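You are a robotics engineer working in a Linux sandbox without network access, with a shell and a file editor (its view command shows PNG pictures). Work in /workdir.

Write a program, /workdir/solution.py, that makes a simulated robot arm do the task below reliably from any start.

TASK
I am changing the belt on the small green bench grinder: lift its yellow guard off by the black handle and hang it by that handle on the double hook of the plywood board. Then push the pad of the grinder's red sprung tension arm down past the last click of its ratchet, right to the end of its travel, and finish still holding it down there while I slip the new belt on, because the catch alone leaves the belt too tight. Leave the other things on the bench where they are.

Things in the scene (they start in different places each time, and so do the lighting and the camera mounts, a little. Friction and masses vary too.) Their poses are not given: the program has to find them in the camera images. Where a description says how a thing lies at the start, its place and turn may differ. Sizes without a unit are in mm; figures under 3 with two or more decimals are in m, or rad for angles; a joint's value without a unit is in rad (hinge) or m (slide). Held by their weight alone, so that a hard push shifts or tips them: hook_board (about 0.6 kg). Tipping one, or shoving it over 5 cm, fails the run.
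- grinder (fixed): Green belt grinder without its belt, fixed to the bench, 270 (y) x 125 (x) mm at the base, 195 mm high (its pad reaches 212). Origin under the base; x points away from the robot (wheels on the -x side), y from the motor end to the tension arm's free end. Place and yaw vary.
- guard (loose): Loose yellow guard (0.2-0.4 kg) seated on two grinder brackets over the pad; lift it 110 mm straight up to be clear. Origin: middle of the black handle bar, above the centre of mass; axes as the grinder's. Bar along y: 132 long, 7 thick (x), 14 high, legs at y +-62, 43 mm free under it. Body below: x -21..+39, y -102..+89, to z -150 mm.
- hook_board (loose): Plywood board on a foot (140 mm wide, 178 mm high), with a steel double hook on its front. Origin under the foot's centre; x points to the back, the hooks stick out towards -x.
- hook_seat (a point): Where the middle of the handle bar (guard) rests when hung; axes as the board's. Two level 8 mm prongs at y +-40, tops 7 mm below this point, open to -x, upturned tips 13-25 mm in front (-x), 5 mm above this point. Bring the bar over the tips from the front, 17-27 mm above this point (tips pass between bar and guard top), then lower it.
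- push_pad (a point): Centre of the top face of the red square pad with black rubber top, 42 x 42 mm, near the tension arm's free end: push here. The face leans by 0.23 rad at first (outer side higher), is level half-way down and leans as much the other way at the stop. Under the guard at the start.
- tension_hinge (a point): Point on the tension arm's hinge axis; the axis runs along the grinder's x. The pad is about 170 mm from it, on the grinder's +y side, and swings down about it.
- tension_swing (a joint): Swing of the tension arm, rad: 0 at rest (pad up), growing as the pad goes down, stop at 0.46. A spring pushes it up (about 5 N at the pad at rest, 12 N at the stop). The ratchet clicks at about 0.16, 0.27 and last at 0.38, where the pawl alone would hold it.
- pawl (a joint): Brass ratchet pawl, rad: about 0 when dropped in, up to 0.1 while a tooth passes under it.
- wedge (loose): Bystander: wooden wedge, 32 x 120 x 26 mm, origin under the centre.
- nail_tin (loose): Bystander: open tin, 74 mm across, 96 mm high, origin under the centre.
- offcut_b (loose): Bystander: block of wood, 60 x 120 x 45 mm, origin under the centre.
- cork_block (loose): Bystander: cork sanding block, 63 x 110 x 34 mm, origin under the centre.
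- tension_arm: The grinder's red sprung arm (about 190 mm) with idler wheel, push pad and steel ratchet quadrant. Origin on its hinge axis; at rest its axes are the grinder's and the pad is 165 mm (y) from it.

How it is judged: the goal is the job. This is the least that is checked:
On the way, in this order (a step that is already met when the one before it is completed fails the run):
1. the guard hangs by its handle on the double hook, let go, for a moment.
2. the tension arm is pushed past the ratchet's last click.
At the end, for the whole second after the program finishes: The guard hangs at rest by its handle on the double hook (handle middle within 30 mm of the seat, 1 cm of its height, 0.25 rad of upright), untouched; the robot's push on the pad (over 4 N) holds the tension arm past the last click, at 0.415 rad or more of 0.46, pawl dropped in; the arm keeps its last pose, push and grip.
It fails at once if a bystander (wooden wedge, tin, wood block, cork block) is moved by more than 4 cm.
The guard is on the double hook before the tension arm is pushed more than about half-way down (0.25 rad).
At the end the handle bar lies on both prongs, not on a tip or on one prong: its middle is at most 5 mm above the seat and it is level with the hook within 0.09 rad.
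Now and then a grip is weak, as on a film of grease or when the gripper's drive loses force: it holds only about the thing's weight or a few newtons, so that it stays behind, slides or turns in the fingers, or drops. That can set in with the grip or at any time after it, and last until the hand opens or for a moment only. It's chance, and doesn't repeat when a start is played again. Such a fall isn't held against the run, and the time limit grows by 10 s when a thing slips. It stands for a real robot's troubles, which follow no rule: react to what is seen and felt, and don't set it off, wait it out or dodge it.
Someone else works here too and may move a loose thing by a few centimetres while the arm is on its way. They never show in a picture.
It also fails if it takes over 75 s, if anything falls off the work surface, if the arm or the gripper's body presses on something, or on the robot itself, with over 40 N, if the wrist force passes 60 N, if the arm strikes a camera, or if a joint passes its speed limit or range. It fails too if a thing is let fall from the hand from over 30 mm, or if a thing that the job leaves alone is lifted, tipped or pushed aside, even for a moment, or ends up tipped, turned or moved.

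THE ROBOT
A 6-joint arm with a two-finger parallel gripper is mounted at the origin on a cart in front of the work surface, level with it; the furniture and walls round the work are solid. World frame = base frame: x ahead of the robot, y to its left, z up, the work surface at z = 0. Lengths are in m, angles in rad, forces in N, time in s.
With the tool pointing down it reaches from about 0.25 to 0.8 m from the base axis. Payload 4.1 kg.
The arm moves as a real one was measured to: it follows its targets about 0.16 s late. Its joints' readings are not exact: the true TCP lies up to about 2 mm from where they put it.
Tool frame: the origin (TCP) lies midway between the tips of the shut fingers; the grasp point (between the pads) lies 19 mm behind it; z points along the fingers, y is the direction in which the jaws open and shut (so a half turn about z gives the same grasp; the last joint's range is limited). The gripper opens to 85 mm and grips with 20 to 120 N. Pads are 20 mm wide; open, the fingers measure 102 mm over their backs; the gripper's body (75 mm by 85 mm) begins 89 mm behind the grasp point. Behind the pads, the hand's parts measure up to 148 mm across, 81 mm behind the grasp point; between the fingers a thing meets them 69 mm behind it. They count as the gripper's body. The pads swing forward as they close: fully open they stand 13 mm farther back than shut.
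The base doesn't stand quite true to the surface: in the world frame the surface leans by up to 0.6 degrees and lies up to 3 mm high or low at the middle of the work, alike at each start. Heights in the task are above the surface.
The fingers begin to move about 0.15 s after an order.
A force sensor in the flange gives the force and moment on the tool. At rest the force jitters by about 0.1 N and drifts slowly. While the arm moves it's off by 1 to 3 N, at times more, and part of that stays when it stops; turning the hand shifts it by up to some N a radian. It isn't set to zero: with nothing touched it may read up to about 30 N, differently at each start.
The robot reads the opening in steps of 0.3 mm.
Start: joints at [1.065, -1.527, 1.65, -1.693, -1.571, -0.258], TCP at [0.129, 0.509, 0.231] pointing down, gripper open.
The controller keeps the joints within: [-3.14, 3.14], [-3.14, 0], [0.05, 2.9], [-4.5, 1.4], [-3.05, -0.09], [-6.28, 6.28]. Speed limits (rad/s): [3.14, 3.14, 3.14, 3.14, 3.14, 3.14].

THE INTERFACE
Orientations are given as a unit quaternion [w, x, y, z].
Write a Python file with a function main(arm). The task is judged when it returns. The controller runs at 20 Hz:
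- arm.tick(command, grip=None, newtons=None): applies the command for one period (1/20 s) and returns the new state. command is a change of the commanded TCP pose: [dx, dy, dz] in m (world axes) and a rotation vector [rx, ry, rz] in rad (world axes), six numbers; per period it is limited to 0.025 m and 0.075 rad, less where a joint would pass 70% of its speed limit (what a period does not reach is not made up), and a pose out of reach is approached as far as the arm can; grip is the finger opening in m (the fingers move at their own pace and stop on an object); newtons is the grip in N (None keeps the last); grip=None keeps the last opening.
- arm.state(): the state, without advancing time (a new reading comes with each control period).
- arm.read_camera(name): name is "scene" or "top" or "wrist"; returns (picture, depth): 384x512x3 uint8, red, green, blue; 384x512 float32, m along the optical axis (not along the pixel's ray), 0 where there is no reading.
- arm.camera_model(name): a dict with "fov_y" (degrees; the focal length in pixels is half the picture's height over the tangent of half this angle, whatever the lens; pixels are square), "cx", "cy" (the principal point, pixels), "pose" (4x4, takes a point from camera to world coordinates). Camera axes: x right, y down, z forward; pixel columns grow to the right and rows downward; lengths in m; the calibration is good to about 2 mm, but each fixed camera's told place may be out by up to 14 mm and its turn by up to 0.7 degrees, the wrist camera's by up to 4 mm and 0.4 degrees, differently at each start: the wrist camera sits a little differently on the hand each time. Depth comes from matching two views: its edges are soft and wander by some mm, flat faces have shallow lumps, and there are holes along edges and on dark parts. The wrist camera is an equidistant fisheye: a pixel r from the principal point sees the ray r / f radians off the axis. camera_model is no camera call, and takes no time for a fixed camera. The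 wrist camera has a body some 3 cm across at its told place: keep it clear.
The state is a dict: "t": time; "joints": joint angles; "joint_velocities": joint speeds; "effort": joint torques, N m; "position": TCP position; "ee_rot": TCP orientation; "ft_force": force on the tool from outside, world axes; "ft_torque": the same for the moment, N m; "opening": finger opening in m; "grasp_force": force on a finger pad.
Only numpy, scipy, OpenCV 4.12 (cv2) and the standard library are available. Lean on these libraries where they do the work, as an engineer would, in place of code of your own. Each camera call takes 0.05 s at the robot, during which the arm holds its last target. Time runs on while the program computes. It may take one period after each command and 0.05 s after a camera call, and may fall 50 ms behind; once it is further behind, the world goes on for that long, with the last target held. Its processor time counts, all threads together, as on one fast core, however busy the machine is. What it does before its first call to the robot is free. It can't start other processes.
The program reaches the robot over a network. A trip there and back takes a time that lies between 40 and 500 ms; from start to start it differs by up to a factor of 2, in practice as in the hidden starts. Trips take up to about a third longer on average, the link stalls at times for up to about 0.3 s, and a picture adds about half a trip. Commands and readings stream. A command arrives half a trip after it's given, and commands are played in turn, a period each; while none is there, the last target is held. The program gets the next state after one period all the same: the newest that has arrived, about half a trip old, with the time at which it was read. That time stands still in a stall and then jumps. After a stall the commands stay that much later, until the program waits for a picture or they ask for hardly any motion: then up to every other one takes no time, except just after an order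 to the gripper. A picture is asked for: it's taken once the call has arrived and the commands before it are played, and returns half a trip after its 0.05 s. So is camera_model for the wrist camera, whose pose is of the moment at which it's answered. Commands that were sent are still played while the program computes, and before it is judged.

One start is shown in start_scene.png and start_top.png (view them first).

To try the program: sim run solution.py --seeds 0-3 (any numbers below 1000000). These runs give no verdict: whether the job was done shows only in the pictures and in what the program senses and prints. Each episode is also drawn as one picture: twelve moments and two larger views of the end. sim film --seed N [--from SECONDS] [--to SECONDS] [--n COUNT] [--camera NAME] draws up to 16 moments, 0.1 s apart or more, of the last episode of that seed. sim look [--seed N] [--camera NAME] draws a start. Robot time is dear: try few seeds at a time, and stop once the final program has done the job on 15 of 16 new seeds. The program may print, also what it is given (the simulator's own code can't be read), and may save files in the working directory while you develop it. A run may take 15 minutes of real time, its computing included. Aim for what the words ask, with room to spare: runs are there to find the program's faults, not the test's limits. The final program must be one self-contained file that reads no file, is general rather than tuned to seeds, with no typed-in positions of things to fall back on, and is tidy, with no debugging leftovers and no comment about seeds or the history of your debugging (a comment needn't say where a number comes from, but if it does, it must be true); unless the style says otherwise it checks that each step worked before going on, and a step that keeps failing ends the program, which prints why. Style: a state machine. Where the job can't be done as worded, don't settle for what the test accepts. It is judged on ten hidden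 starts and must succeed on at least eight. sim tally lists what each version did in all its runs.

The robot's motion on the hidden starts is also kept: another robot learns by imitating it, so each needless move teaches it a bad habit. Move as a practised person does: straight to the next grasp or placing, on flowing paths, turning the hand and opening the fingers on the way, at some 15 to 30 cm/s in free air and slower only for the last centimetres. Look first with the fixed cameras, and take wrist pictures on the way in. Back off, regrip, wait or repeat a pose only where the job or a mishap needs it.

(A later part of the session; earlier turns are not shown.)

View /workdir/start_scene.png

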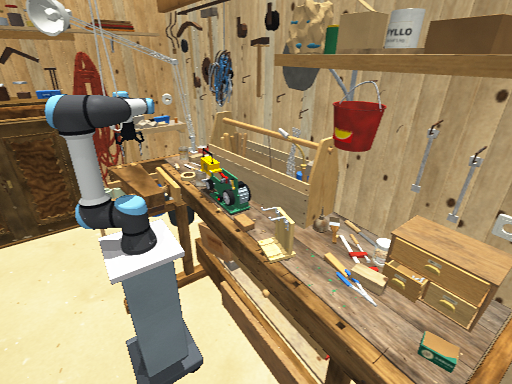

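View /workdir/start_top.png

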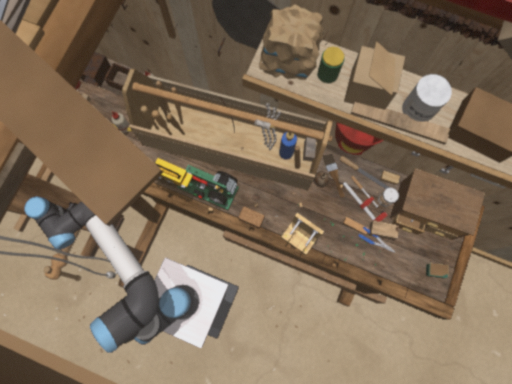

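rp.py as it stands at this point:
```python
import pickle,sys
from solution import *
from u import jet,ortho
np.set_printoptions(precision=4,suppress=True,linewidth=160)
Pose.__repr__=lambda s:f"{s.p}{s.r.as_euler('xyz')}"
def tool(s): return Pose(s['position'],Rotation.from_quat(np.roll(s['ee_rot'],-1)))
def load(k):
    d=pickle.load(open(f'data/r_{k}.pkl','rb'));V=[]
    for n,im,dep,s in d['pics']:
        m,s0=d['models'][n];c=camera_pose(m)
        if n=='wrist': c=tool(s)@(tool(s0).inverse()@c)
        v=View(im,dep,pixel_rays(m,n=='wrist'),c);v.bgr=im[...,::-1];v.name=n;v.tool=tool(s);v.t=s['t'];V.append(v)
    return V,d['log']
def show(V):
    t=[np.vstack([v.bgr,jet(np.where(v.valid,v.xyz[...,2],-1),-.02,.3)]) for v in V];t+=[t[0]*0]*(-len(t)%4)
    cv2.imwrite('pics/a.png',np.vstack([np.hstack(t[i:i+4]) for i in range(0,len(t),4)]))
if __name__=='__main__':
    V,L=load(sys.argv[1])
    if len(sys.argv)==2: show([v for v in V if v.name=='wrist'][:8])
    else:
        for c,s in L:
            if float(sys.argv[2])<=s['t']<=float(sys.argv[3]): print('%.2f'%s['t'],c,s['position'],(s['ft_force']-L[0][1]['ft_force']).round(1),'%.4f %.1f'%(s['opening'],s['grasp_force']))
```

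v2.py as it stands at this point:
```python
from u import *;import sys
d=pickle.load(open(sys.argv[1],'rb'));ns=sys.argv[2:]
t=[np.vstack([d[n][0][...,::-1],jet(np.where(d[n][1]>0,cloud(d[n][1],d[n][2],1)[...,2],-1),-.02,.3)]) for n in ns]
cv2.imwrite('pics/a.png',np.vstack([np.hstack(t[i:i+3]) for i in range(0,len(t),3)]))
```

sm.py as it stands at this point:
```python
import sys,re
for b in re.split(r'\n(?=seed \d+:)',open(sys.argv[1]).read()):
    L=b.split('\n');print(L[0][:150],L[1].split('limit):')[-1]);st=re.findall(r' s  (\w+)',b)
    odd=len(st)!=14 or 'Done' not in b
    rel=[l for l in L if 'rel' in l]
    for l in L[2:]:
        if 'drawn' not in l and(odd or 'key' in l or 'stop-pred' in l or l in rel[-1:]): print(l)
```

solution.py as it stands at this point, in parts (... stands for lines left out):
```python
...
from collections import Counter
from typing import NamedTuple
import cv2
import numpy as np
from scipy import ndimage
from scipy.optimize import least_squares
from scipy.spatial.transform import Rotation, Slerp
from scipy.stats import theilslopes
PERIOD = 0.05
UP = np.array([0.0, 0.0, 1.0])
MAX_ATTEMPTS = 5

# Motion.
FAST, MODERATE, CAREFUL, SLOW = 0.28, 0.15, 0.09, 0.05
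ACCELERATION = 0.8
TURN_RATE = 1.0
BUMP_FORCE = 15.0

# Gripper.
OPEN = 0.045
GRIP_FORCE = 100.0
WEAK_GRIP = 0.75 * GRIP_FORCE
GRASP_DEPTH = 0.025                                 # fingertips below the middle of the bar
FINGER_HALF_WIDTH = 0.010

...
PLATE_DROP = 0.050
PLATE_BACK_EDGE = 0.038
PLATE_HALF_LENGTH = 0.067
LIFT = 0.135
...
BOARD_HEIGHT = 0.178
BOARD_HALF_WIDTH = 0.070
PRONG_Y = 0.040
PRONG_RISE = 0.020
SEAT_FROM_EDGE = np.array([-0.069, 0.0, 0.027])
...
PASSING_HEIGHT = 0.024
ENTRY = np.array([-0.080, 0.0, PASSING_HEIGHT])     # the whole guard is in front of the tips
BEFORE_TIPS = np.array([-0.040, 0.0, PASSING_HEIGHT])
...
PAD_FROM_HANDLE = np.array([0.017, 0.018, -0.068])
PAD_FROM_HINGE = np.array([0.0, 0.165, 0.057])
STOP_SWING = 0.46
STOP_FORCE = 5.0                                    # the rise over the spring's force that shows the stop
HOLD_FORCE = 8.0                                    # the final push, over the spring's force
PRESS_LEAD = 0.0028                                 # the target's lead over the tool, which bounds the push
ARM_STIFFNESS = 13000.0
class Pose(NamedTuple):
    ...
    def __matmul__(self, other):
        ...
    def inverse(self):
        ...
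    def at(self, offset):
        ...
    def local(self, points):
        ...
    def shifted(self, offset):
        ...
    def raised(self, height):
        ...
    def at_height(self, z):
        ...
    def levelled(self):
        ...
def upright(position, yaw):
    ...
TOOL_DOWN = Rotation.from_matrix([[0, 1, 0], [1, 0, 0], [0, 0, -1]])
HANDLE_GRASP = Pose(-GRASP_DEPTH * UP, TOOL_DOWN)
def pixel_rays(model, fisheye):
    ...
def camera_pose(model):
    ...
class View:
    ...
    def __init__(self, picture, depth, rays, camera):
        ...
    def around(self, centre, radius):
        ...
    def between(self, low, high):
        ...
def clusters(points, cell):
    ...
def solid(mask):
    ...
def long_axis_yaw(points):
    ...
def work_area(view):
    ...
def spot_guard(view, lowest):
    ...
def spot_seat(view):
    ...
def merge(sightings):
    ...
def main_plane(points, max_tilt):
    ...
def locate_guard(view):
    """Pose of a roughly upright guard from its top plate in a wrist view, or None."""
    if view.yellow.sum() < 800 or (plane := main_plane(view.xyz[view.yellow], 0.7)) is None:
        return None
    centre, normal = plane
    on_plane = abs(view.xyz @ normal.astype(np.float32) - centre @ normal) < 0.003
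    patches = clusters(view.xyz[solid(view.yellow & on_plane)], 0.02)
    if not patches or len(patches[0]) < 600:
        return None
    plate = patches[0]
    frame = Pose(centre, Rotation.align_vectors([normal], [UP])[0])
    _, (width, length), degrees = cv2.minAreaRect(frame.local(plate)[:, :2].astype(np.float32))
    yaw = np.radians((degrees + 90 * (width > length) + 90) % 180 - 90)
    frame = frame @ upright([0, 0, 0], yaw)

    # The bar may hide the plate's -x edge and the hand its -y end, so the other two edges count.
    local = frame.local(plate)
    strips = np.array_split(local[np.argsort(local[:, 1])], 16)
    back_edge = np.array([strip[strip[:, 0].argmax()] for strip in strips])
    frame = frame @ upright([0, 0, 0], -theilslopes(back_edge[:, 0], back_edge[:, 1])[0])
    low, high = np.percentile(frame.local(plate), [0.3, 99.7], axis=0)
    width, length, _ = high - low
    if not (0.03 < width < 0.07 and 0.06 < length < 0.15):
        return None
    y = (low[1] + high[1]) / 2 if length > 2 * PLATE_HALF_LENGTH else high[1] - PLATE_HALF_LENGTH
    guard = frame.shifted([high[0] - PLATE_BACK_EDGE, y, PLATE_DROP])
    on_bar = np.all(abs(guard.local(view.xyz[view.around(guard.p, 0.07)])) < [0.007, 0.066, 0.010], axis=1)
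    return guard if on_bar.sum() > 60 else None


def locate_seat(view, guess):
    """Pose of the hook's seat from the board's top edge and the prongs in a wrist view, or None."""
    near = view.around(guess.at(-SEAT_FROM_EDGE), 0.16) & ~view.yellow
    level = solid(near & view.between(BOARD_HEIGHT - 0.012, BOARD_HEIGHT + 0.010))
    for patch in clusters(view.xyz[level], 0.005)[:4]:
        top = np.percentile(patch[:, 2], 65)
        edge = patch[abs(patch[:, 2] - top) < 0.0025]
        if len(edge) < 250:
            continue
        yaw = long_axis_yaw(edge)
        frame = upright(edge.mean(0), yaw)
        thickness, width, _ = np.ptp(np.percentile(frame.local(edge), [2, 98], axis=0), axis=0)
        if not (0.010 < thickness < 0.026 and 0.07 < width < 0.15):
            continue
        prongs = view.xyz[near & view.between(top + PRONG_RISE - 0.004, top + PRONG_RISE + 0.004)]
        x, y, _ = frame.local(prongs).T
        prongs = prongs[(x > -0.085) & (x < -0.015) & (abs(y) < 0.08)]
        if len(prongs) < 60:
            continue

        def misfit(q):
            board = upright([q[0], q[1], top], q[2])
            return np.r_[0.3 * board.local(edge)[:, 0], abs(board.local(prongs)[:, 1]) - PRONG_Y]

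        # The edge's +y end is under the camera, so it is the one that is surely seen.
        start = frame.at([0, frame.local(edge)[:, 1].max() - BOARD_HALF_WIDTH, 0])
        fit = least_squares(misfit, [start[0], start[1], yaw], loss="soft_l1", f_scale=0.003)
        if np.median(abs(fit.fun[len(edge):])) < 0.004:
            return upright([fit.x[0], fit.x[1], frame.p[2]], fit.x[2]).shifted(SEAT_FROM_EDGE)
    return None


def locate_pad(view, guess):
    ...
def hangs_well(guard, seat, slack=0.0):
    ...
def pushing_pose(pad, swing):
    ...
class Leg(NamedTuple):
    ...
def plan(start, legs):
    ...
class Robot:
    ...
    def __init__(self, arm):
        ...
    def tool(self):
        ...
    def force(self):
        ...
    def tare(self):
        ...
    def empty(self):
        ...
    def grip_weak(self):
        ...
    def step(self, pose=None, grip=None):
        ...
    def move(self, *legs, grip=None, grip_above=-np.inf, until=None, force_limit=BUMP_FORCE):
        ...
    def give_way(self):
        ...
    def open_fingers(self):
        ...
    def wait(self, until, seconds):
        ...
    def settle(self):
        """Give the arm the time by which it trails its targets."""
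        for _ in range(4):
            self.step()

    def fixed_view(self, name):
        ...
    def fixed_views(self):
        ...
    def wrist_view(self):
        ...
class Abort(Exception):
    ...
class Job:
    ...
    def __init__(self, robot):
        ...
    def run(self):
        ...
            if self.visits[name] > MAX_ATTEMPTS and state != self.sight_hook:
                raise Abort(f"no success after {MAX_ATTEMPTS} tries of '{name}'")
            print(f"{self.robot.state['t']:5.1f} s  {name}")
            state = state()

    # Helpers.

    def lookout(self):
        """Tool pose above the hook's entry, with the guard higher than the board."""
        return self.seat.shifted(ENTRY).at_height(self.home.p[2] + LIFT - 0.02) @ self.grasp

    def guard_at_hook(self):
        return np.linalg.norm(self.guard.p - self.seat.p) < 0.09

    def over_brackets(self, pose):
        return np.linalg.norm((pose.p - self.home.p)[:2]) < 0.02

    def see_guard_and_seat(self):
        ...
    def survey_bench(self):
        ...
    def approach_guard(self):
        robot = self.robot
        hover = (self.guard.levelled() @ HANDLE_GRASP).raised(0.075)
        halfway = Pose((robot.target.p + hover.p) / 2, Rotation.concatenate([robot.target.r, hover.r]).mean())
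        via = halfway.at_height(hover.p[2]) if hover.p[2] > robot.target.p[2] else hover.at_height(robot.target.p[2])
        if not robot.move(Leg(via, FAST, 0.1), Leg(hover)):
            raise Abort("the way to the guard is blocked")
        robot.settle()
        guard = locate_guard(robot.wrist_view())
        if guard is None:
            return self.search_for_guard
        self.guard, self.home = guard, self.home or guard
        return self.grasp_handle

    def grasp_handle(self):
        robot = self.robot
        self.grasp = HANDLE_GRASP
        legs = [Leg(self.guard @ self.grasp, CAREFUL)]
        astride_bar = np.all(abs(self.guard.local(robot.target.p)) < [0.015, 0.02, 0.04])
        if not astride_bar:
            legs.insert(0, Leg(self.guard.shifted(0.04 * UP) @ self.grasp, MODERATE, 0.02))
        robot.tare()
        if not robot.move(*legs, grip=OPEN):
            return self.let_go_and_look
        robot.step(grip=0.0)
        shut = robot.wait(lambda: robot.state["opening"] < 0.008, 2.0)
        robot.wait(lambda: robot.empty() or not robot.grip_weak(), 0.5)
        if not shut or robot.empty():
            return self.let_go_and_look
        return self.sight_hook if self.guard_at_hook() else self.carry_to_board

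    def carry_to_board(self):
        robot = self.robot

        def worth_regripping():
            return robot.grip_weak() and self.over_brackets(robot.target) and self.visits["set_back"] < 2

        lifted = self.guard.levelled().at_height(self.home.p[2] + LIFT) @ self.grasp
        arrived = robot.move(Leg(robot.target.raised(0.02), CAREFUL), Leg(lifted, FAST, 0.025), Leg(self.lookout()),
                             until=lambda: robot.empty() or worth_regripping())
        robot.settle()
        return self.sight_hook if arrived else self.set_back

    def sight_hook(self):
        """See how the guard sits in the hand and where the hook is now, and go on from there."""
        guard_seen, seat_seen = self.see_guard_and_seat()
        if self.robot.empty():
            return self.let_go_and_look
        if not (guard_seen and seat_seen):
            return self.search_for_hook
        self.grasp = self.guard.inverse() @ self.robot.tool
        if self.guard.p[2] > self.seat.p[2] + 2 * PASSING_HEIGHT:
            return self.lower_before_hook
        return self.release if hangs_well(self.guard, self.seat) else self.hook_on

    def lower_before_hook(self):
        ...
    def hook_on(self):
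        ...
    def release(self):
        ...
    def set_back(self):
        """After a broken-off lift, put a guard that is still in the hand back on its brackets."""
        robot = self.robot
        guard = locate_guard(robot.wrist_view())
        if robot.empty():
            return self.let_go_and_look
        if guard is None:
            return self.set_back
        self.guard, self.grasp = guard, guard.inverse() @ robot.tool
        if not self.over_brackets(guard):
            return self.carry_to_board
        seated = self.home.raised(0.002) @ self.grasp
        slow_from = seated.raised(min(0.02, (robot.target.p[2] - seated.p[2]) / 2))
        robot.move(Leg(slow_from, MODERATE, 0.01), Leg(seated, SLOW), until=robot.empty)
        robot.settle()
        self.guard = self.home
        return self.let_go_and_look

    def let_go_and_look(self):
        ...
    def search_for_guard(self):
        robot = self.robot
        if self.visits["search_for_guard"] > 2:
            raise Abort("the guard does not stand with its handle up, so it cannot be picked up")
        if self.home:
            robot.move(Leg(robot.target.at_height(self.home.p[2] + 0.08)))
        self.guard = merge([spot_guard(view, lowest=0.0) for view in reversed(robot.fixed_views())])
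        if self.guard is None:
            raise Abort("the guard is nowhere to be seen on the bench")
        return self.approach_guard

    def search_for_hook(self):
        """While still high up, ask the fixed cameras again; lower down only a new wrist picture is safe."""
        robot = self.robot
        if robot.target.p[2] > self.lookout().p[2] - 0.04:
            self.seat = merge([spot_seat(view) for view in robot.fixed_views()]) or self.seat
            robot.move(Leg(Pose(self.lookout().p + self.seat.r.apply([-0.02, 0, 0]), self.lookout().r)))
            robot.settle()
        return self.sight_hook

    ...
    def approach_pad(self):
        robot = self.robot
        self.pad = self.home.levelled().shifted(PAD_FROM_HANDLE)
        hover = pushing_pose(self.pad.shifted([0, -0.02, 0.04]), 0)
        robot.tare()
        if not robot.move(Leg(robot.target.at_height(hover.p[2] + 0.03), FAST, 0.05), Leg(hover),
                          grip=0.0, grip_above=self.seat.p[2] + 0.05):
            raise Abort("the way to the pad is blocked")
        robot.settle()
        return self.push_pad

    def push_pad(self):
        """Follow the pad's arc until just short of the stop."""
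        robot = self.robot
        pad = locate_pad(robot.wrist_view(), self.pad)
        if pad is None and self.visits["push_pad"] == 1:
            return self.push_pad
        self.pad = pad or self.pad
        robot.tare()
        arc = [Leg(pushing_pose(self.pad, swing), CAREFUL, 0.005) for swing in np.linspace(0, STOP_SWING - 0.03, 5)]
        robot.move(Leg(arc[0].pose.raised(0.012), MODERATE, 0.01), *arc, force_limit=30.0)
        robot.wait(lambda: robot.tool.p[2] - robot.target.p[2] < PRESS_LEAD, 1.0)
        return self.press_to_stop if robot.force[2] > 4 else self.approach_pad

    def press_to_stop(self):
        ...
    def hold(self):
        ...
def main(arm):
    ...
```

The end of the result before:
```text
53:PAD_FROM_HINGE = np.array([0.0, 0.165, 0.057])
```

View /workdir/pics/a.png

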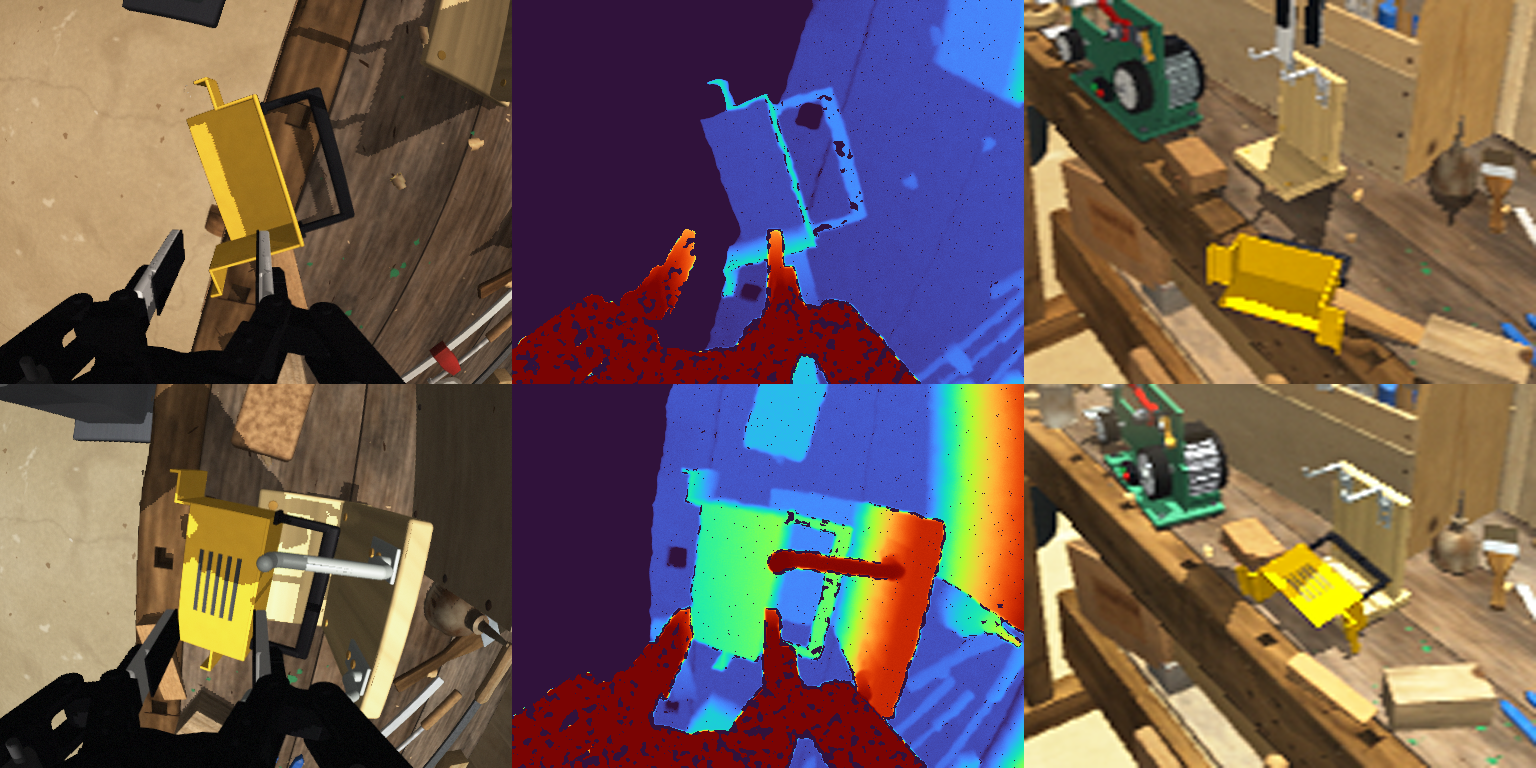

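```bash
cd /workdir; python3 - <<'E'
s=open('solution.py').read()
def r(a,b):
    global s
    assert a in s,a
    s=s.replace(a,b)
r('''        for _ in range(4):
            self.step()
''','''        for _ in range(4):
            self.step()
        self.wait(lambda: np.linalg.norm(self.tool.p - self.target.p) < 0.003, 0.6)
''')
r('''        if self.robot.empty():
            return self.let_go_and_look
        if not (guard''','''        if self.robot.empty() or (guard_seen and not self.astride_bar()):
            return self.let_go_and_look
        if not (guard''')
r('''        astride_bar = np.all(abs(self.guard.local(robot.target.p)) < [0.015, 0.02, 0.04])
        if not astride_bar:''','''        if not self.astride_bar():''')
r('''    def guard_at_hook''','''    def astride_bar(self):
        return np.all(abs(self.guard.local(self.robot.tool.p)) < [0.015, 0.04, 0.04])

    def guard_at_hook''')
r('''.raised(0.075)
''','''.raised(0.075)
        hover = hover.at_height(max(hover.p[2], CLEAR_HEIGHT))
''')
r("BUMP_FORCE = 15.0\n","BUMP_FORCE = 15.0\nCLEAR_HEIGHT = 0.28                                 # the empty hand passes over the hook and the bare grinder\n")
r("robot.target.at_height(hover.p[2] + 0.03)","robot.target.at_height(CLEAR_HEIGHT)")
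r('''["search_for_guard"] > 2:
            raise Abort("the guard does not stand with its handle up, so it cannot be picked up")''','''["search_for_guard"] > 1:
            raise Abort("the guard is not found with its handle up, so it cannot be picked up")''')
r('''        return self.sight_hook if arrived else self.set_back
''','''        if robot.empty():
            return self.let_go_and_look
        return self.sight_hook if arrived else self.set_back
''')
r('''    def lookout(self):''','''    def lookout(self, back=0.0):''')
r("self.seat.shifted(ENTRY).at_height(self.home","self.seat.shifted(ENTRY - [back, 0, 0]).at_height(self.home")
r("Leg(Pose(self.lookout().p + self.seat.r.apply([-0.02, 0, 0]), self.lookout().r))","Leg(self.lookout(back=0.02))")
r('''        if pad is None and self.visits["push_pad"] == 1:
            return self.push_pad
        self.pad = pad or self.pad
''','''        self.pad = pad or self.pad  # if unseen, where the guard sat tells where it is; the spring's force confirms it
''')
open('solution.py','w').write(s)
E
awk 'length>120{print FILENAME": "FNR}' solution.py; sed -n '/^class Robot/,$p' solution.py
```

```text
class Robot:
    """The arm, with its commanded tool pose, its latest readings and its cameras."""

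    def __init__(self, arm):
        self.arm = arm
        self.state = arm.state()
        self.target = self.tool
        model = arm.camera_model("wrist")
        self.wrist_rays = pixel_rays(model, fisheye=True)
        self.wrist_mount = self.tool.inverse() @ camera_pose(model)
        self.tare()

    @property
    def tool(self):
        return Pose(np.array(self.state["position"]), Rotation.from_quat(np.roll(self.state["ee_rot"], -1)))

    @property
    def force(self):
        return self.state["ft_force"] - self.force_zero

    def tare(self):
        self.force_zero = np.array(self.state["ft_force"])

    def empty(self):
        return self.state["opening"] < 0.001

    def grip_weak(self):
        return self.state["grasp_force"] < WEAK_GRIP

    def step(self, pose=None, grip=None):
        pose = pose or self.target
        command = np.r_[pose.p - self.target.p, (pose.r * self.target.r.inv()).as_rotvec()]
        self.state = self.arm.tick(command, grip=grip, newtons=None if grip is None else GRIP_FORCE)
        self.target = pose

    def move(self, *legs, grip=None, grip_above=-np.inf, until=None, force_limit=BUMP_FORCE):
        """Follow the legs without a halt; False if `until` or a bump cut the move short.

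        The fingers get their order on the way, once the tool is higher than grip_above.
        """
        force_limit = max(force_limit, np.linalg.norm(self.force) + 5)
        for pose in plan(self.target, legs):
            if grip is not None and pose.p[2] > grip_above:
                self.step(pose, grip)
                grip = None
            else:
                self.step(pose)
            if np.linalg.norm(self.force) > force_limit:
                self.give_way()
                return False
            if until and until():
                return False
        return True

    def give_way(self):
        """Take the target back at once to where the tool met something."""
        count = int(np.linalg.norm(self.tool.p - self.target.p) / 0.02) + 1
        for position in np.linspace(self.target.p, self.tool.p, count + 1)[1:]:
            self.step(Pose(position, self.target.r))

    def open_fingers(self):
        self.step(grip=OPEN)
        return self.wait(lambda: self.state["opening"] > 0.6 * OPEN, 2.0)

    def wait(self, until, seconds):
        """Hold still until the condition is met; False if it is not met in time."""
        for _ in range(round(seconds / PERIOD)):
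            if until():
                return True
            self.step()
        return until()

    def settle(self):
        """Give the arm the time by which it trails its targets."""
        for _ in range(4):
            self.step()
        self.wait(lambda: np.linalg.norm(self.tool.p - self.target.p) < 0.003, 0.6)

    def fixed_view(self, name):
        model = self.arm.camera_model(name)
        return View(*self.arm.read_camera(name), pixel_rays(model, fisheye=False), camera_pose(model))

    def fixed_views(self):
        return [self.fixed_view(name) for name in ("top", "scene")]

    def wrist_view(self):
        picture, depth = self.arm.read_camera("wrist")
        self.state = self.arm.state()
        return View(picture, depth, self.wrist_rays, self.tool @ self.wrist_mount)


# ---------------------------------------------------------------- the job

class Abort(Exception):
    """The job cannot go on."""


class Job:
    """State machine: each state is a method that does one step, checks it and returns the next state."""

    def __init__(self, robot):
        self.robot = robot
        self.guard = self.seat = self.pad = None    # latest known poses
        self.home = None                            # the guard's pose on the grinder
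        self.grasp = HANDLE_GRASP                   # the tool in the guard's frame
        self.spring_force = None                    # at the pad, just short of the stop
        self.visits = Counter()

    def run(self):
        state = self.survey_bench
        while state:
            name = state.__name__
            self.visits[name] += 1
            if self.visits[name] > MAX_ATTEMPTS and state != self.sight_hook:
                raise Abort(f"no success after {MAX_ATTEMPTS} tries of '{name}'")
            print(f"{self.robot.state['t']:5.1f} s  {name}")
            state = state()

    # Helpers.

    def lookout(self, back=0.0):
        """Tool pose above the hook's entry, with the guard higher than the board."""
        return self.seat.shifted(ENTRY - [back, 0, 0]).at_height(self.home.p[2] + LIFT - 0.02) @ self.grasp

    def astride_bar(self):
        return np.all(abs(self.guard.local(self.robot.tool.p)) < [0.015, 0.04, 0.04])

    def guard_at_hook(self):
        return np.linalg.norm(self.guard.p - self.seat.p) < 0.09

    def over_brackets(self, pose):
        return np.linalg.norm((pose.p - self.home.p)[:2]) < 0.02

    def see_guard_and_seat(self):
        """Update both poses from one wrist picture; returns whether each was seen."""
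        view = self.robot.wrist_view()
        guard, seat = locate_guard(view), locate_seat(view, self.seat)
        self.guard, self.seat = guard or self.guard, seat or self.seat
        return guard is not None, seat is not None

    # States: the guard.

    def survey_bench(self):
        views = self.robot.fixed_views()
        self.guard = merge([spot_guard(view, lowest=0.17) for view in reversed(views)])
        self.seat = merge([spot_seat(view) for view in views])
        return self.approach_guard if self.guard and self.seat else self.survey_bench

    def approach_guard(self):
        robot = self.robot
        hover = (self.guard.levelled() @ HANDLE_GRASP).raised(0.075)
        hover = hover.at_height(max(hover.p[2], CLEAR_HEIGHT))
        halfway = Pose((robot.target.p + hover.p) / 2, Rotation.concatenate([robot.target.r, hover.r]).mean())
        via = halfway.at_height(hover.p[2]) if hover.p[2] > robot.target.p[2] else hover.at_height(robot.target.p[2])
        if not robot.move(Leg(via, FAST, 0.1), Leg(hover)):
            raise Abort("the way to the guard is blocked")
        robot.settle()
        guard = locate_guard(robot.wrist_view())
        if guard is None:
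            return self.search_for_guard
        self.guard, self.home = guard, self.home or guard
        return self.grasp_handle

    def grasp_handle(self):
        robot = self.robot
        self.grasp = HANDLE_GRASP
        legs = [Leg(self.guard @ self.grasp, CAREFUL)]
        if not self.astride_bar():
            legs.insert(0, Leg(self.guard.shifted(0.04 * UP) @ self.grasp, MODERATE, 0.02))
        robot.tare()
        if not robot.move(*legs, grip=OPEN):
            return self.let_go_and_look
        robot.step(grip=0.0)
        shut = robot.wait(lambda: robot.state["opening"] < 0.008, 2.0)
        robot.wait(lambda: robot.empty() or not robot.grip_weak(), 0.5)
        if not shut or robot.empty():
            return self.let_go_and_look
        return self.sight_hook if self.guard_at_hook() else self.carry_to_board

    def carry_to_board(self):
        robot = self.robot

        def worth_regripping():
            return robot.grip_weak() and self.over_brackets(robot.target) and self.visits["set_back"] < 2

        lifted = self.guard.levelled().at_height(self.home.p[2] + LIFT) @ self.grasp
        arrived = robot.move(Leg(robot.target.raised(0.02), CAREFUL), Leg(lifted, FAST, 0.025), Leg(self.lookout()),
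                             until=lambda: robot.empty() or worth_regripping())
        robot.settle()
        if robot.empty():
            return self.let_go_and_look
        return self.sight_hook if arrived else self.set_back

    def sight_hook(self):
        """See how the guard sits in the hand and where the hook is now, and go on from there."""
        guard_seen, seat_seen = self.see_guard_and_seat()
        if self.robot.empty() or (guard_seen and not self.astride_bar()):
            return self.let_go_and_look
        if not (guard_seen and seat_seen):
            return self.search_for_hook
        self.grasp = self.guard.inverse() @ self.robot.tool
        if self.guard.p[2] > self.seat.p[2] + 2 * PASSING_HEIGHT:
            return self.lower_before_hook
        return self.release if hangs_well(self.guard, self.seat) else self.hook_on

    def lower_before_hook(self):
        robot = self.robot
        entry = self.seat.shifted(ENTRY) @ self.grasp
        robot.move(Leg(entry.at_height(robot.target.p[2] - 0.02), FAST, 0.02), Leg(entry), until=robot.empty)
        robot.settle()
        return self.sight_hook

    def hook_on(self):
        robot = self.robot
        x, y, z = self.seat.local(self.guard.p)
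        route = []
        if abs(z - PASSING_HEIGHT) > 0.006:
            route.append([x, y, PASSING_HEIGHT])
        if x < BEFORE_TIPS[0]:
            route.append(BEFORE_TIPS)
        elif abs(y) > 0.022:  # a prong is outside the handle's legs
            route += [BEFORE_TIPS + [0, y, 0], BEFORE_TIPS]
        route.append(PASSING_HEIGHT * UP)
        legs = [Leg(self.seat.shifted(place) @ self.grasp, MODERATE, 0.012) for place in route]
        was_weak = robot.grip_weak()
        robot.move(*legs, Leg(self.seat.raised(0.001) @ self.grasp, SLOW),
                   until=lambda: robot.empty() or robot.grip_weak() != was_weak)
        robot.settle()
        return self.sight_hook

    def release(self):
        if not self.robot.open_fingers():
            return self.release
        if all(self.see_guard_and_seat()) and hangs_well(self.guard, self.seat, slack=0.004):
            return self.approach_pad
        return self.let_go_and_look

    # States: mishaps.

    def set_back(self):
        """After a broken-off lift, put a guard that is still in the hand back on its brackets."""
        robot = self.robot
        guard = locate_guard(robot.wrist_view())
        if robot.empty():
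            return self.let_go_and_look
        if guard is None:
            return self.set_back
        self.guard, self.grasp = guard, guard.inverse() @ robot.tool
        if not self.over_brackets(guard):
            return self.carry_to_board
        seated = self.home.raised(0.002) @ self.grasp
        slow_from = seated.raised(min(0.02, (robot.target.p[2] - seated.p[2]) / 2))
        robot.move(Leg(slow_from, MODERATE, 0.01), Leg(seated, SLOW), until=robot.empty)
        robot.settle()
        self.guard = self.home
        return self.let_go_and_look

    def let_go_and_look(self):
        """Open the hand and see where the guard has come to rest."""
        self.robot.open_fingers()
        guard_seen, seat_seen = self.see_guard_and_seat()
        if not guard_seen:
            return self.search_for_guard
        if seat_seen and hangs_well(self.guard, self.seat, slack=0.004):
            return self.approach_pad
        under_hand = np.linalg.norm(self.guard.p - self.robot.tool.p) < 0.12
        return self.grasp_handle if under_hand else self.approach_guard

    def search_for_guard(self):
        robot = self.robot
        if self.visits["search_for_guard"] > 1:
            raise Abort("the guard is not found with its handle up, so it cannot be picked up")
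        if self.home:
            robot.move(Leg(robot.target.at_height(self.home.p[2] + 0.08)))
        self.guard = merge([spot_guard(view, lowest=0.0) for view in reversed(robot.fixed_views())])
        if self.guard is None:
            raise Abort("the guard is nowhere to be seen on the bench")
        return self.approach_guard

    def search_for_hook(self):
        """While still high up, ask the fixed cameras again; lower down only a new wrist picture is safe."""
        robot = self.robot
        if robot.target.p[2] > self.lookout().p[2] - 0.04:
            self.seat = merge([spot_seat(view) for view in robot.fixed_views()]) or self.seat
            robot.move(Leg(self.lookout(back=0.02)))
            robot.settle()
        return self.sight_hook

    # States: the tension arm.

    def approach_pad(self):
        robot = self.robot
        self.pad = self.home.levelled().shifted(PAD_FROM_HANDLE)
        hover = pushing_pose(self.pad.shifted([0, -0.02, 0.04]), 0)
        robot.tare()
        if not robot.move(Leg(robot.target.at_height(CLEAR_HEIGHT), FAST, 0.05), Leg(hover),
                          grip=0.0, grip_above=self.seat.p[2] + 0.05):
            raise Abort("the way to the pad is blocked")
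        robot.settle()
        return self.push_pad

    def push_pad(self):
        """Follow the pad's arc until just short of the stop."""
        robot = self.robot
        pad = locate_pad(robot.wrist_view(), self.pad)
        self.pad = pad or self.pad  # if unseen, where the guard sat tells where it is; the spring's force confirms it
        robot.tare()
        arc = [Leg(pushing_pose(self.pad, swing), CAREFUL, 0.005) for swing in np.linspace(0, STOP_SWING - 0.03, 5)]
        robot.move(Leg(arc[0].pose.raised(0.012), MODERATE, 0.01), *arc, force_limit=30.0)
        robot.wait(lambda: robot.tool.p[2] - robot.target.p[2] < PRESS_LEAD, 1.0)
        return self.press_to_stop if robot.force[2] > 4 else self.approach_pad

    def press_to_stop(self):
        """Creep down until the force climbs well over the spring's."""
        robot = self.robot
        self.spring_force = min(robot.force[2], 14.0)
        stop_height = pushing_pose(self.pad, STOP_SWING).p[2]
        for _ in range(round(8 / PERIOD)):
            height = robot.tool.p[2]
            if robot.force[2] > self.spring_force + STOP_FORCE and height < stop_height + 0.008:
                return self.hold
            if height < stop_height - 0.012:
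                break
            lead = height - robot.target.p[2]
            robot.step(robot.target.raised(-np.clip(PRESS_LEAD - lead, 0, 0.0005)))
        return self.approach_pad

    def hold(self):
        """Trim the push to a firm, steady hold against the stop."""
        robot = self.robot
        for _ in range(round(0.6 / PERIOD)):
            excess = robot.force[2] - self.spring_force - HOLD_FORCE
            robot.step(robot.target.raised(0.12 * excess / ARM_STIFFNESS))
        if robot.force[2] < self.spring_force + STOP_FORCE:
            return self.press_to_stop
        print(f"Done: guard on the hook, tension arm held at its stop with {robot.force[2]:.0f} N.")
        return None


def main(arm):
    try:
        Job(Robot(arm)).run()
    except Abort as reason:
        print(f"Stopped: {reason}.")
```

```bash
cd /workdir; sim run solution.py --seeds 100-107 > o3.txt; sed -i "s/'stop-pred' in l/'Done' in l/" sm.py; python3 sm.py o3.txt
cat > ends.py <<'E'
import cv2,numpy as np,re,sys
f=re.findall(r'picture: (\S+)',open(sys.argv[1]).read());t=[cv2.resize(cv2.imread(p)[675:],None,fx=.8,fy=.8,interpolation=cv2.INTER_AREA) for p in f];t+=[t[0]*0]*(len(t)%2)
print(f);cv2.imwrite('pics/a.png',np.vstack([np.hstack(t[i:i+2]) for i in range(0,len(t),2)]))
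E
python3 ends.py o3.txt
```

View /workdir/pics/a.png

```text
seed 100: ran (19.33 s)  {'wrist_N': 29.49, 'joint_speed': 0.25}
     11.0 s  release
    Done: guard on the hook, tension arm held at its stop with 26 N.
seed 101: ran (19.76 s)  {'wrist_N': 30.65, 'joint_speed': 0.26}
     11.0 s  release
    Done: guard on the hook, tension arm held at its stop with 26 N.
seed 102: ran (19.69 s)  {'wrist_N': 29.65, 'joint_speed': 0.27}; upsets: ['hook_board was moved 26 mm at 9.2 s']
     11.2 s  release
    Done: guard on the hook, tension arm held at its stop with 27 N.
seed 103: ran (21.19 s)  {'wrist_N': 26.2, 'joint_speed': 0.23}; upsets: ['hook_board was moved 18 mm at 9.7 s']
  printed:
      0.0 s  survey_bench
      0.0 s  approach_guard
      2.9 s  grasp_handle
      4.4 s  carry_to_board
      8.5 s  sight_hook
      8.7 s  lower_before_hook
      9.9 s  sight_hook
     10.1 s  search_for_hook
     10.1 s  sight_hook
     10.3 s  hook_on
     11.7 s  sight_hook
     11.8 s  release
     12.4 s  approach_pad
     16.1 s  push_pad
     17.9 s  press_to_stop
     19.2 s  hold
    Done: guard on the hook, tension arm held at its stop with 24 N.
seed 104: ran (18.85 s)  {'wrist_N': 30.26, 'joint_speed': 0.26}
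     10.6 s  release
    Done: guard on the hook, tension arm held at its stop with 25 N.
seed 105: ran (21.24 s)  {'wrist_N': 28.16, 'joint_speed': 0.28}; upsets: ['hook_board was moved 29 mm at 10.3 s']
  printed:
      0.0 s  survey_bench
      0.0 s  approach_guard
      2.8 s  grasp_handle
      4.3 s  carry_to_board
      7.5 s  sight_hook
      7.7 s  lower_before_hook
      9.0 s  sight_hook
      9.2 s  hook_on
     10.6 s  sight_hook
     10.8 s  hook_on
     12.2 s  sight_hook
     12.4 s  release
     13.2 s  approach_pad
     16.0 s  push_pad
     17.9 s  press_to_stop
     19.2 s  hold
    Done: guard on the hook, tension arm held at its stop with 25 N.
seed 106: ran (20.67 s)  {'wrist_N': 29.08, 'joint_speed': 0.25}
     11.4 s  release
    Done: guard on the hook, tension arm held at its stop with 27 N.
seed 107: ran (20.5 s)  {'wrist_N': 28.55, 'joint_speed': 0.23}
     11.7 s  release
    Done: guard on the hook, tension arm held at its stop with 26 N.
['/workdir/pics/film_40_100.png', '/workdir/pics/film_40_101.png', '/workdir/pics/film_40_102.png', '/workdir/pics/film_40_103.png', '/workdir/pics/film_40_104.png', '/workdir/pics/film_40_105.png', '/workdir/pics/film_40_106.png', '/workdir/pics/film_40_107.png']
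```

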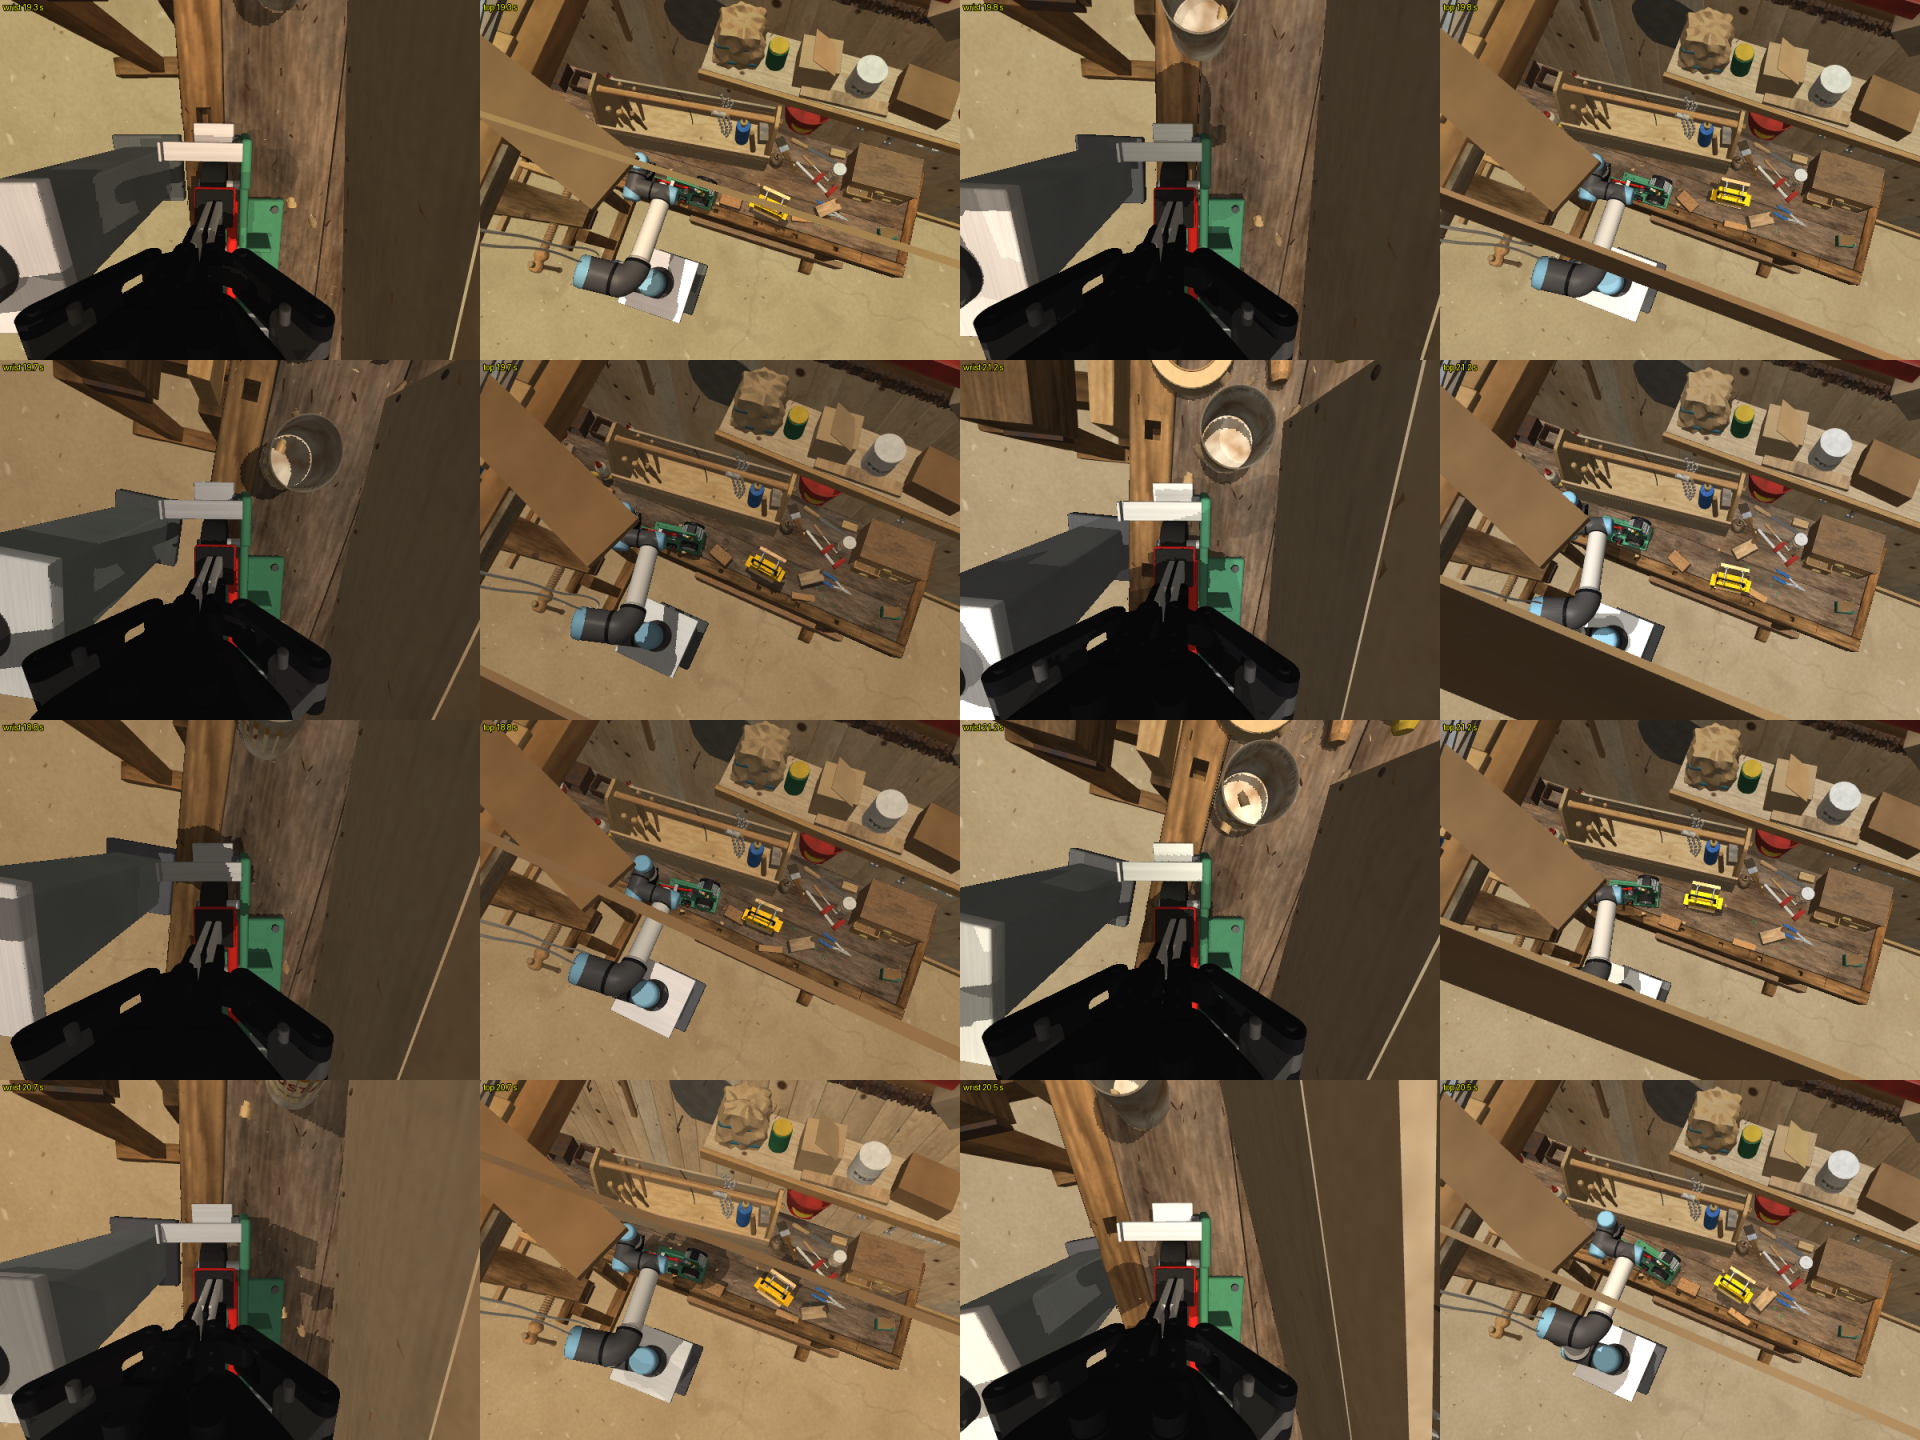

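```bash
cd /workdir; cat solution.py rec.py > dev.py; sim run dev.py --seeds 103 | grep -E "key|rel \[|Done|Stop"; cat > t3.py <<'E'
import glob,rp
from rp import *
src=open('solution.py').read()
src=src.replace("        if not (0.010 < thick","        D.append(('edge',len(edge),round(thickness*1e3),round(width*1e3)))\n        if not (0.010 < thick").replace("        if np.median(abs(fit.fun","        D.append(('pr',len(prongs),round(1e3*float(np.median(abs(fit.fun[len(edge):]))),1)))\n        if np.median(abs(fit.fun").replace("    if not (0.03 < width","    D.append(('pl',len(plate),round(width*1e3),round(length*1e3)))\n    if not (0.03 < width").replace("    return guard if on_bar","    D.append(('bar',int(on_bar.sum())))\n    return guard if on_bar")
N={'D':[]};exec(src,N)
for f in sorted(glob.glob('data/r_*')):
    k=f[7:-4];V,L=load(k);s=merge([spot_seat(v) for v in V[:2]]);h=locate_guard(V[2])
    print(k,[spot_seat(v) is not None for v in V[:2]],[spot_guard(v,.17) is not None for v in V[:2]],'pad',locate_pad(V[-1],h.levelled().shifted(PAD_FROM_HANDLE)) is not None)
    for v in V[3:]:
        if v.name=='wrist' and v.tool.p[1]<-.1:
            N['D'].clear();a=N['locate_guard'](v);b=N['locate_seat'](v,s);print('   ',int(a is not None),int(b is not None),'%.2f'%v.tool.p[2],*N['D'])
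E
python3 t3.py
```

```text
    key 18418
           (True, True) hand [ -2.  -1. -25.] rel [-81.   15.8 192.2] [-0.    0.   -0.04] [ 0. -0. -2.] 92
           (True, True) hand [ -2.  -1. -25.] rel [-76.9  15.5  24.1] [ 0.   -0.    0.01] [ 0. -1. -2.] 92
           (True, True) hand [ -2.  -1. -25.] rel [-0.9  0.6  0.7] [ 0.    0.   -0.01] [ 0. -0. -2.] 92
           (True, True) hand [ -2.  -2. -24.] rel [-1.   0.9 -0.5] [ 0.01 -0.   -0.  ] [ 0. -1.  1.] 0
    Done: guard on the hook, tension arm held at its stop with 25 N.
10766 [True, True] [True, True] pad True
    1 1 0.37 ('pl', 8495, 56, 123) ('bar', 1341) ('edge', 1133, 16, 127) ('pr', 282, 0.9)
    1 1 0.20 ('pl', 8560, 56, 122) ('bar', 1341) ('edge', 2972, 18, 128) ('pr', 1380, 1.4)
    1 1 0.26 ('pl', 4720, 56, 119) ('bar', 1400) ('edge', 2573, 15, 128) ('pr', 794, 1.4)
16403 [True, True] [True, True] pad True
    1 1 0.37 ('pl', 9346, 57, 125) ('bar', 1691) ('edge', 1227, 16, 127) ('pr', 311, 0.9)
    1 1 0.20 ('pl', 9339, 57, 125) ('bar', 1732) ('edge', 3162, 18, 129) ('pr', 1352, 1.3)
    1 1 0.18 ('pl', 8196, 57, 126) ('bar', 1998) ('edge', 5046, 16, 129) ('pr', 1590, 1.9)
    1 1 0.18 ('pl', 7808, 57, 126) ('bar', 2895) ('edge', 4508, 17, 110) ('pr', 1788, 1.7)
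16556 [True, True] [True, True] pad True
    1 1 0.36 ('pl', 8849, 57, 117) ('bar', 1545) ('edge', 1262, 17, 126) ('pr', 315, 0.9)
    1 1 0.20 ('pl', 8902, 57, 117) ('bar', 1476) ('edge', 2920, 19, 128) ('pr', 1225, 1.3)
    1 1 0.18 ('pl', 7727, 57, 119) ('bar', 1692) ('edge', 4575, 15, 121) ('pr', 1361, 1.8)
    1 1 0.17 ('pl', 8076, 57, 127) ('bar', 2551) ('edge', 4062, 16, 102) ('pr', 1621, 1.7)
18418 [True, True] [True, True] pad True
    1 1 0.37 ('pl', 9519, 57, 127) ('bar', 1952) ('edge', 1196, 16, 129) ('pr', 278, 1.0)
    1 1 0.20 ('pl', 9612, 57, 128) ('bar', 1902) ('edge', 2922, 24, 128) ('pr', 1236, 1.2)
    1 1 0.18 ('pl', 8374, 57, 126) ('bar', 2019) ('edge', 4871, 16, 130) ('pr', 1387, 1.7)
    1 1 0.18 ('pl', 8352, 57, 129) ('bar', 2931) ('edge', 4373, 16, 112) ('pr', 1794, 1.7)
1873 [True, True] [True, True] pad True
    1 1 0.37 ('pl', 9335, 56, 127) ('bar', 1704) ('edge', 1309, 16, 125) ('pr', 262, 0.9)
    1 1 0.20 ('pl', 9264, 56, 127) ('bar', 1537) ('edge', 2984, 19, 128) ('pr', 1283, 1.3)
    1 1 0.18 ('pl', 7556, 57, 128) ('bar', 1836) ('edge', 5139, 16, 129) ('pr', 1993, 1.6)
    1 1 0.18 ('pl', 7809, 57, 133) ('bar', 2693) ('edge', 5097, 16, 124) ('pr', 1922, 1.6)
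20050 [True, True] [True, True] pad True
    1 1 0.37 ('pl', 9426, 57, 127) ('bar', 1726) ('edge', 1218, 17, 127) ('pr', 271, 0.8)
    1 1 0.20 ('pl', 9491, 57, 127) ('bar', 1674) ('edge', 2730, 22, 129) ('pr', 1144, 1.2)
    1 1 0.18 ('pl', 8280, 57, 126) ('bar', 1824) ('edge', 4784, 16, 129) ('pr', 1457, 1.7)
    1 1 0.18 ('pl', 8115, 57, 127) ('bar', 3043) ('edge', 4369, 16, 111) ('pr', 1856, 1.7)
21120 [True, True] [False, True] pad True
    1 1 0.37 ('pl', 9735, 57, 128) ('bar', 1795) ('edge', 1267, 15, 128) ('pr', 297, 0.8)
    1 1 0.20 ('pl', 9698, 57, 127) ('bar', 1714) ('edge', 3126, 19, 128) ('pr', 1448, 1.4)
    1 1 0.18 ('pl', 8483, 57, 125) ('bar', 1850) ('edge', 5048, 16, 129) ('pr', 1478, 1.7)
    1 1 0.18 ('pl', 7882, 57, 125) ('bar', 2584) ('edge', 4638, 16, 112) ('pr', 1746, 1.6)
25834 [True, True] [True, True] pad True
    1 1 0.37 ('pl', 9300, 56, 124) ('bar', 1735) ('edge', 1161, 16, 127) ('pr', 275, 0.9)
    1 1 0.20 ('pl', 9280, 56, 125) ('bar', 1837) ('edge', 3011, 24, 128) ('pr', 1245, 1.3)
    1 1 0.17 ('pl', 8311, 57, 125) ('bar', 1924) ('edge', 4876, 17, 128) ('pr', 1494, 1.8)
    1 1 0.17 ('pl', 8205, 57, 126) ('bar', 2710) ('edge', 4414, 16, 109) ('pr', 1795, 1.7)
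2979 [True, True] [True, True] pad True
    1 1 0.37 ('pl', 9660, 57, 129) ('bar', 1720) ('edge', 1205, 15, 130) ('pr', 305, 1.0)
    1 1 0.20 ('pl', 9742, 57, 130) ('bar', 1803) ('edge', 3092, 22, 128) ('pr', 1265, 1.3)
    1 1 0.18 ('pl', 7787, 57, 129) ('bar', 1944) ('edge', 5019, 16, 128) ('pr', 2086, 1.6)
    1 1 0.18 ('pl', 8431, 57, 127) ('bar', 1857) ('edge', 4834, 16, 128) ('pr', 1502, 1.8)
    1 1 0.18 ('pl', 8133, 57, 127) ('bar', 2398) ('edge', 4466, 16, 113) ('pr', 1729, 1.6)
32191 [True, True] [True, True] pad False
    1 1 0.37 ('pl', 9248, 56, 126) ('bar', 1428) ('edge', 1195, 16, 125) ('pr', 285, 0.9)
    1 1 0.21 ('pl', 4624, 60, 135) ('bar', 1083) ('edge', 2985, 19, 128) ('pr', 1278, 1.4)
    0 1 0.21 ('pl', 6602, 72, 136) ('edge', 2998, 20, 128) ('pr', 1271, 1.3)
    0 1 0.21 ('pl', 6420, 72, 134) ('edge', 2987, 21, 129) ('pr', 1253, 1.3)
    0 1 0.16 ('pl', 9335, 71, 134) ('edge', 2599, 16, 86) ('pr', 1063, 1.5)
    0 1 0.17 ('pl', 8700, 72, 136) ('edge', 4491, 20, 126) ('pr', 1405, 1.5)
35643 [True, True] [True, True] pad True
    1 1 0.37 ('pl', 9439, 57, 126) ('bar', 1622) ('edge', 1216, 16, 127) ('pr', 280, 0.9)
    1 1 0.20 ('pl', 9398, 56, 126) ('bar', 1615) ('edge', 3375, 17, 128) ('pr', 1424, 1.4)
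    1 1 0.18 ('pl', 8204, 56, 126) ('bar', 1768) ('edge', 4899, 16, 128) ('pr', 1449, 1.8)
    1 1 0.18 ('pl', 8279, 57, 127) ('bar', 2740) ('edge', 4361, 16, 109) ('pr', 1812, 1.7)
38512 [True, True] [True, True] pad True
    1 1 0.37 ('pl', 9611, 57, 129) ('bar', 1719) ('edge', 1226, 16, 128) ('pr', 309, 1.0)
    1 1 0.20 ('pl', 9783, 57, 129) ('bar', 1756) ('edge', 3076, 19, 128) ('pr', 1340, 1.3)
    1 1 0.18 ('pl', 8412, 57, 126) ('bar', 1874) ('edge', 4954, 16, 130) ('pr', 1500, 1.7)
    1 1 0.18 ('pl', 8408, 57, 128) ('bar', 2774) ('edge', 4522, 17, 112) ('pr', 1849, 1.6)
38868 [True, True] [True, True] pad True
    1 1 0.37 ('pl', 9352, 57, 126) ('bar', 1843) ('edge', 1180, 16, 127) ('pr', 285, 0.9)
    1 1 0.20 ('pl', 9402, 57, 127) ('bar', 1880) ('edge', 2979, 19, 128) ('pr', 1288, 1.3)
    1 1 0.18 ('pl', 7333, 57, 127) ('bar', 2045) ('edge', 5349, 16, 128) ('pr', 1719, 1.6)
    1 1 0.18 ('pl', 7690, 57, 134) ('bar', 3116) ('edge', 5306, 16, 126) ('pr', 2200, 1.7)
39680 [True, True] [True, True] pad True
    1 1 0.37 ('pl', 9681, 57, 133) ('bar', 1546) ('edge', 1229, 17, 128) ('pr', 307, 0.9)
    1 1 0.20 ('pl', 9737, 57, 134) ('bar', 1619) ('edge', 3038, 21, 130) ('pr', 1360, 1.4)
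    1 1 0.25 ('pl', 5319, 57, 120) ('bar', 1441) ('edge', 2831, 16, 128) ('pr', 899, 1.3)
48668 [True, True] [True, True] pad True
    1 1 0.37 ('pl', 9501, 57, 128) ('bar', 1871) ('edge', 1125, 18, 127) ('pr', 309, 1.0)
    1 1 0.20 ('pl', 9574, 57, 128) ('bar', 1844) ('edge', 2950, 20, 127) ('pr', 1294, 1.2)
    1 1 0.18 ('pl', 7851, 57, 129) ('bar', 2672) ('edge', 4796, 16, 126) ('pr', 1759, 2.0)
    1 1 0.18 ('pl', 8255, 57, 129) ('bar', 3037) ('edge', 4430, 17, 111) ('pr', 1815, 1.7)
58801 [True, False] [True, True] pad False
    0 1 0.37 ('pl', 856, 59, 130) ('bar', 1) ('edge', 1138, 16, 127) ('pr', 294, 0.9)
    0 1 0.37 ('pl', 815, 39, 112) ('bar', 7) ('edge', 1123, 18, 126) ('pr', 304, 0.9)
    0 0 0.12 ('pl', 8683, 65, 131) ('bar', 32)
    0 0 0.14 ('pl', 8036, 65, 131) ('bar', 56)
89531 [True, True] [True, True] pad True
    1 1 0.35 ('pl', 9064, 57, 119) ('bar', 1682) ('edge', 1213, 18, 126) ('pr', 317, 1.2)
    1 1 0.20 ('pl', 9075, 57, 120) ('bar', 1654) ('edge', 3057, 20, 129) ('pr', 1227, 1.3)
    1 1 0.17 ('pl', 7825, 57, 121) ('bar', 1975) ('edge', 4755, 16, 124) ('pr', 1410, 1.7)
    1 1 0.17 ('pl', 8178, 57, 127) ('bar', 2747) ('edge', 4220, 17, 104) ('pr', 1737, 1.7)
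```

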